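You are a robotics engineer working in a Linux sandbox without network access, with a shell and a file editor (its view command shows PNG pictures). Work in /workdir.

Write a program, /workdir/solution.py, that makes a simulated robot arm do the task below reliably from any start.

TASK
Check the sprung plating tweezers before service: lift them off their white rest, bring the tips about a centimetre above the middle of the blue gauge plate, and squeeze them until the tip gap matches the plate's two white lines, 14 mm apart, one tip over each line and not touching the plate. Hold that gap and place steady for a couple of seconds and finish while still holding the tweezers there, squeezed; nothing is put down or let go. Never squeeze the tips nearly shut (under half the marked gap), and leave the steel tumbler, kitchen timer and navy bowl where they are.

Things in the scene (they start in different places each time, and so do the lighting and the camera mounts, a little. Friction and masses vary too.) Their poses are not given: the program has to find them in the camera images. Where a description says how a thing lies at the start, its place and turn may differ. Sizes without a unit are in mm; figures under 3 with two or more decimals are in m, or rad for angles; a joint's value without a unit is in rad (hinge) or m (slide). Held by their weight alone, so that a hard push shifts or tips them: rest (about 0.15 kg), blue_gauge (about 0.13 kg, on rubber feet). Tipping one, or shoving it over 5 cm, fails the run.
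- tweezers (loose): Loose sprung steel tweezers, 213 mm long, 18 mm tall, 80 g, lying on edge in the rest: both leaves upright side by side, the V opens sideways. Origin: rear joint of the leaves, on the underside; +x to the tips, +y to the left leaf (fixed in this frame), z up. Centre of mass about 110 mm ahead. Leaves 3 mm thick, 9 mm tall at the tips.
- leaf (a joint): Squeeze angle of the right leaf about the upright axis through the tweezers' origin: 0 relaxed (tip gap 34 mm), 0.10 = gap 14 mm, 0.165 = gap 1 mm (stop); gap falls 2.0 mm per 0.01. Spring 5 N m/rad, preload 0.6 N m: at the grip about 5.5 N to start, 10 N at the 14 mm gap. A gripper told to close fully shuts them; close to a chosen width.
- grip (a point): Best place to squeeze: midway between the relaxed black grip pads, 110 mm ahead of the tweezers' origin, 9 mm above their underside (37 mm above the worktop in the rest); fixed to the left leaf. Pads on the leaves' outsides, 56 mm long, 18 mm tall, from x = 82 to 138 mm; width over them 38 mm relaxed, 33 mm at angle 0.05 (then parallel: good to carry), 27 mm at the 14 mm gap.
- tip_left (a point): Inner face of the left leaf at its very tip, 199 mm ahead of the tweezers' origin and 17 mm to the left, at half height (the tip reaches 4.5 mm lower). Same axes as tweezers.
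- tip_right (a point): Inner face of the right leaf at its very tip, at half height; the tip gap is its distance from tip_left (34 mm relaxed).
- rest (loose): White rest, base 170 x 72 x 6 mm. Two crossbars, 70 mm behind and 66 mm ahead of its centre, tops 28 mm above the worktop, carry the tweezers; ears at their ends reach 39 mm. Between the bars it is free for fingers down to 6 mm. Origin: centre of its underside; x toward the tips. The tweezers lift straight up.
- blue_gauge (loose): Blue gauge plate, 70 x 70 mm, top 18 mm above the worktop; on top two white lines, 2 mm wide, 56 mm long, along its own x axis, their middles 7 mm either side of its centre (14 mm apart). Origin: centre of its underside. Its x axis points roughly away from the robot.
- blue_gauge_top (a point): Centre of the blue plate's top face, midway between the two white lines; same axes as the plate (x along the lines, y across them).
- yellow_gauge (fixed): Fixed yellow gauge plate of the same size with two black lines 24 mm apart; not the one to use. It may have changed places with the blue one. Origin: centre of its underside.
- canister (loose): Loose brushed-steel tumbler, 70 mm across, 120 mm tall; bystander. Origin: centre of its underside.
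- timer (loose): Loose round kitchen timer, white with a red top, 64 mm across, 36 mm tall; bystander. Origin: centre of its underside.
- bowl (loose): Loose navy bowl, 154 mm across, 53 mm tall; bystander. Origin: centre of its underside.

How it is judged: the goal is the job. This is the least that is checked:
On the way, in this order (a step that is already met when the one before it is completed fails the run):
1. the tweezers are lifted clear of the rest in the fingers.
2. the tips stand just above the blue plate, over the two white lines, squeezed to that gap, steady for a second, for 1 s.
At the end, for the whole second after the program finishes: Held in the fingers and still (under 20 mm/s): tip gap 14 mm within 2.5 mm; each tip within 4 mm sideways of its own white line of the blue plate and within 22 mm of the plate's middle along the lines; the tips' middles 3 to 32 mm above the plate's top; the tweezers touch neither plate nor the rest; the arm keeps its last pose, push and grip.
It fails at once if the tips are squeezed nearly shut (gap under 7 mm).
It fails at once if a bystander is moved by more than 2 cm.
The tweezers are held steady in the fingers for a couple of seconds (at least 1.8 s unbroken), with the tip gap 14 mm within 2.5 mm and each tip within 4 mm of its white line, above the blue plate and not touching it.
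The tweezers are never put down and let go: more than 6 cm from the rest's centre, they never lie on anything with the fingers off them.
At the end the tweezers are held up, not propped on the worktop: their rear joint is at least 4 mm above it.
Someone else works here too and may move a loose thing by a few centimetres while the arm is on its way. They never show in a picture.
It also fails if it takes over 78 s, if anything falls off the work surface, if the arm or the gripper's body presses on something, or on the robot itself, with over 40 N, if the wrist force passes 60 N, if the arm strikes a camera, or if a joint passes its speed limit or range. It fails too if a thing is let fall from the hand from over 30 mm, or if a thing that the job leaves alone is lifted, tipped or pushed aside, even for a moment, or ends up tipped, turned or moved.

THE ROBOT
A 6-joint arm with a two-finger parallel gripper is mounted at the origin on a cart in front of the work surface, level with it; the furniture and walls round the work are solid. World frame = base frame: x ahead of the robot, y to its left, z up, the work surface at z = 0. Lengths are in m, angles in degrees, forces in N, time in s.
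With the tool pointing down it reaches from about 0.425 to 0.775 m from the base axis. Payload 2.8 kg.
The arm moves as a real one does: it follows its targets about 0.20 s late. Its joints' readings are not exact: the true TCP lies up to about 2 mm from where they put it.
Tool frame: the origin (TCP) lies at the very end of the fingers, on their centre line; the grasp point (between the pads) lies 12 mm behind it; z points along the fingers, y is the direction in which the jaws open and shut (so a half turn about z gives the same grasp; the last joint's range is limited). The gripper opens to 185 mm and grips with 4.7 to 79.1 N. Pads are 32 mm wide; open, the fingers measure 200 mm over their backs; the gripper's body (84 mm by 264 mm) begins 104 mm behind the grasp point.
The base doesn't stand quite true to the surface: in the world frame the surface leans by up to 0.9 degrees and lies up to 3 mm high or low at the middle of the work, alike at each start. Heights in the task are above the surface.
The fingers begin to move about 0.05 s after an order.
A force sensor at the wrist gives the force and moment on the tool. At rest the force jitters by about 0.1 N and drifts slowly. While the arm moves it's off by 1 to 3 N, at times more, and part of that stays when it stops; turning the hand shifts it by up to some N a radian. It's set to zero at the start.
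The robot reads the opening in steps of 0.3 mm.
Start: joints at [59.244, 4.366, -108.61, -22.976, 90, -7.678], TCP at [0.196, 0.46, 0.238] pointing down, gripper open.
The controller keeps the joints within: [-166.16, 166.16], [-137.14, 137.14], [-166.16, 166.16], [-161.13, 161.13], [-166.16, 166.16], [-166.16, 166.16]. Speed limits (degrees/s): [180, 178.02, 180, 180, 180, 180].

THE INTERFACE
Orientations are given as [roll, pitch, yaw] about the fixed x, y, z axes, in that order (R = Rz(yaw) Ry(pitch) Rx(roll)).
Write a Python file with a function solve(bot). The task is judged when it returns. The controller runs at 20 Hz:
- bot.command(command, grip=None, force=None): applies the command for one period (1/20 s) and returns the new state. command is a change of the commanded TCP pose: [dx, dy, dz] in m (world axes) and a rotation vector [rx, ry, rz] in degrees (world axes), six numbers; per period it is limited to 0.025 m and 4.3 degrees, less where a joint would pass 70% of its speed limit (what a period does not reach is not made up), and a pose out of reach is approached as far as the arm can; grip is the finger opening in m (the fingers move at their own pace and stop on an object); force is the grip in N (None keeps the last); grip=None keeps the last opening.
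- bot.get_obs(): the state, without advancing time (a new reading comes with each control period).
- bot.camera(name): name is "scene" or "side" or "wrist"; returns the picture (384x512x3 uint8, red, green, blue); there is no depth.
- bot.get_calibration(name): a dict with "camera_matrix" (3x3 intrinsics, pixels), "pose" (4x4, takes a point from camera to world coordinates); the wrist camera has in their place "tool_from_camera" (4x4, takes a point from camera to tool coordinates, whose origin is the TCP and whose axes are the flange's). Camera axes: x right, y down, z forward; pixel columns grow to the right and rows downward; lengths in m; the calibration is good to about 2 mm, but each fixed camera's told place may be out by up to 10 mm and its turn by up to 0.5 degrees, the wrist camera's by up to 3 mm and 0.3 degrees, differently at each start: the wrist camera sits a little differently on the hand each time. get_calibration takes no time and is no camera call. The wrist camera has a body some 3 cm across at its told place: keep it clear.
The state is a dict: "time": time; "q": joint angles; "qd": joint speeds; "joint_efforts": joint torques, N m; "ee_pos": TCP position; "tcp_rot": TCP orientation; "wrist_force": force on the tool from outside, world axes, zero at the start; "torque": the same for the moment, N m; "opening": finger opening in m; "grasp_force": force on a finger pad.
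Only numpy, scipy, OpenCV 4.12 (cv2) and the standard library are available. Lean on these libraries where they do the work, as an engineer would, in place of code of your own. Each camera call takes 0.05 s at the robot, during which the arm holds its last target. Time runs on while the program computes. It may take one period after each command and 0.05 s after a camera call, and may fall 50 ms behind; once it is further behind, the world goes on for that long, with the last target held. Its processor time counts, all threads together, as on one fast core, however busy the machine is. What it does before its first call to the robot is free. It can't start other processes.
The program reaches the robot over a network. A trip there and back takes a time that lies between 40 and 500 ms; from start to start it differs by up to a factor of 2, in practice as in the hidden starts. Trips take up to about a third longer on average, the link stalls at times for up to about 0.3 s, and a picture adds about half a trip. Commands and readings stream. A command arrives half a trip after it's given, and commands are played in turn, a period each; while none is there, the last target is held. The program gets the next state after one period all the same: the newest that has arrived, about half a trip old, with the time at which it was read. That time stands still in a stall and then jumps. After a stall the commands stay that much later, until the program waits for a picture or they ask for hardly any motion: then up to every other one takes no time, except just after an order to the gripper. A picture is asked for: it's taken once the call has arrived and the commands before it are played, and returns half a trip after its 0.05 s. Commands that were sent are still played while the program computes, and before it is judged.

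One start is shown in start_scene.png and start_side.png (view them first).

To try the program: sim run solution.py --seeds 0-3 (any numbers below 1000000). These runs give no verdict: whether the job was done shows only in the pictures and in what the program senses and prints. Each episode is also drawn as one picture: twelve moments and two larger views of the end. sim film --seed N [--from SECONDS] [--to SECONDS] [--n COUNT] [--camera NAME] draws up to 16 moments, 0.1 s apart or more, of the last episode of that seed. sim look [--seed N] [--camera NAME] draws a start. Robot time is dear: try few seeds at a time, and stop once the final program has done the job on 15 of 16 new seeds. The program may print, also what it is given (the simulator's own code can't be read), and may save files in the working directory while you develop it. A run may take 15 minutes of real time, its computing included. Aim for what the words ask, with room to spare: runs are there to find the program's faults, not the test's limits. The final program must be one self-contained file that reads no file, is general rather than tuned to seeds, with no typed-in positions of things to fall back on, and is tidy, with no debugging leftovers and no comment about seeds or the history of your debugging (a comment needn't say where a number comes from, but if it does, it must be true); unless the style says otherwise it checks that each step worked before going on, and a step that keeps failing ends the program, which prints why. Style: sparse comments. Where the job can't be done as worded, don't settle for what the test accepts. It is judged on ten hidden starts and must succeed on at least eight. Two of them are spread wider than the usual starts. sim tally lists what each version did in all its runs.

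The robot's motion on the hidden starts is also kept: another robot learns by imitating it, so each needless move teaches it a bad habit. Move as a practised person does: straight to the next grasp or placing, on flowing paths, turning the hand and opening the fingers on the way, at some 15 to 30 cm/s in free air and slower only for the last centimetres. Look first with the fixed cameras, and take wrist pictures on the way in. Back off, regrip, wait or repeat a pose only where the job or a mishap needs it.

View /workdir/start_scene.png

View /workdir/start_side.png

```bash
cd /workdir; ls -la; sim --help; sim run --help; sim look --help; sim film --help; nproc; python3 -V
```

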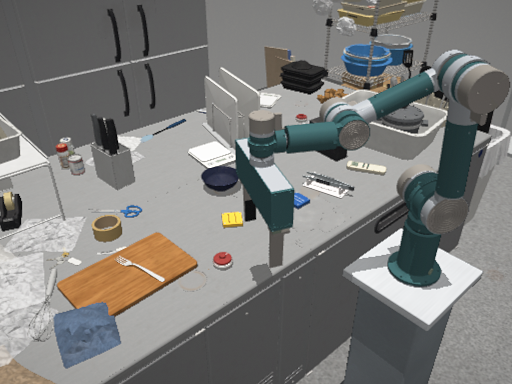

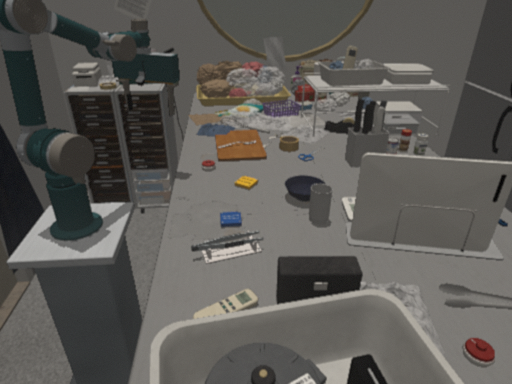

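```text
total 556
drwxr-xr-x  3 agent agent   4096 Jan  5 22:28 .
drwxr-xr-x 23 root  root    4096 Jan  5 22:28 ..
drwxr-xr-x  2 agent agent   4096 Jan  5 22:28 pics
-rw-r--r--  1 agent agent 274885 Jan  1  1970 start_scene.png
-rw-r--r--  1 agent agent 275114 Jan  1  1970 start_side.png
usage: sim [-h] {run,look,film,tally} ...

positional arguments:
  {run,look,film,tally}

options:
  -h, --help            show this help message and exit
usage: sim run [-h] [--seeds SEEDS] [--film] program

positional arguments:
  program

options:
  -h, --help     show this help message and exit
  --seeds SEEDS
  --film
usage: sim look [-h] [--seed SEED] [--camera CAMERA]

options:
  -h, --help       show this help message and exit
  --seed SEED
  --camera CAMERA
usage: sim film [-h] [--seed SEED] [--from START] [--to STOP] [--n N]
                [--camera CAMERA]

options:
  -h, --help       show this help message and exit
  --seed SEED
  --from START
  --to STOP
  --n N
  --camera CAMERA
4
Python 3.13.15
```

```bash
cd /workdir; for s in 0 1 2 3 4 5; do for c in scene side wrist; do sim look --seed $s --camera $c; done; done; ls -la pics; sim tally; python3 -c "import cv2,scipy,numpy;print(cv2.__version__,scipy.__version__,numpy.__version__)"; pip list 2>/dev/null
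```

```text
picture: /workdir/pics/look_1.png
picture: /workdir/pics/look_2.png
picture: /workdir/pics/look_3.png
picture: /workdir/pics/look_4.png
picture: /workdir/pics/look_5.png
picture: /workdir/pics/look_6.png
picture: /workdir/pics/look_7.png
picture: /workdir/pics/look_8.png
picture: /workdir/pics/look_9.png
picture: /workdir/pics/look_10.png
picture: /workdir/pics/look_11.png
picture: /workdir/pics/look_12.png
picture: /workdir/pics/look_13.png
picture: /workdir/pics/look_14.png
picture: /workdir/pics/look_15.png
picture: /workdir/pics/look_16.png
picture: /workdir/pics/look_17.png
picture: /workdir/pics/look_18.png
total 5216
drwxr-xr-x 2 agent agent   4096 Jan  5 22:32 .
drwxr-xr-x 3 agent agent   4096 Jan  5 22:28 ..
-rw-r--r-- 1 agent agent 265171 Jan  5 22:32 look_1.png
-rw-r--r-- 1 agent agent 269713 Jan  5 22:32 look_10.png
-rw-r--r-- 1 agent agent 280672 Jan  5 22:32 look_11.png
-rw-r--r-- 1 agent agent 329060 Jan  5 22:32 look_12.png
-rw-r--r-- 1 agent agent 274001 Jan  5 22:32 look_13.png
-rw-r--r-- 1 agent agent 276295 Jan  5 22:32 look_14.png
-rw-r--r-- 1 agent agent 329066 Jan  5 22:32 look_15.png
-rw-r--r-- 1 agent agent 281855 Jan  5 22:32 look_16.png
-rw-r--r-- 1 agent agent 287593 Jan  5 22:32 look_17.png
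-rw-r--r-- 1 agent agent 333497 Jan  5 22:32 look_18.png
-rw-r--r-- 1 agent agent 278569 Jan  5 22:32 look_2.png
-rw-r--r-- 1 agent agent 328052 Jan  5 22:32 look_3.png
-rw-r--r-- 1 agent agent 267435 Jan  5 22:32 look_4.png
-rw-r--r-- 1 agent agent 279818 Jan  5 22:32 look_5.png
-rw-r--r-- 1 agent agent 326991 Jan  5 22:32 look_6.png
-rw-r--r-- 1 agent agent 277986 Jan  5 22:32 look_7.png
-rw-r--r-- 1 agent agent 280791 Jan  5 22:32 look_8.png
-rw-r--r-- 1 agent agent 329795 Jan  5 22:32 look_9.png
no runs yet
4.12.0 1.16.1 2.3.5
```

```bash
cd /workdir; python3 -c "
import cv2,numpy as np
for k in range(2):
    im=np.vstack([np.hstack([cv2.imread(f'pics/look_{k*9+r*3+c+1}.png') for c in range(3)]) for r in range(3)])
    cv2.imwrite(f'/tmp/m{k}.png',im)
"
```

View /tmp/m0.png

View /tmp/m1.png

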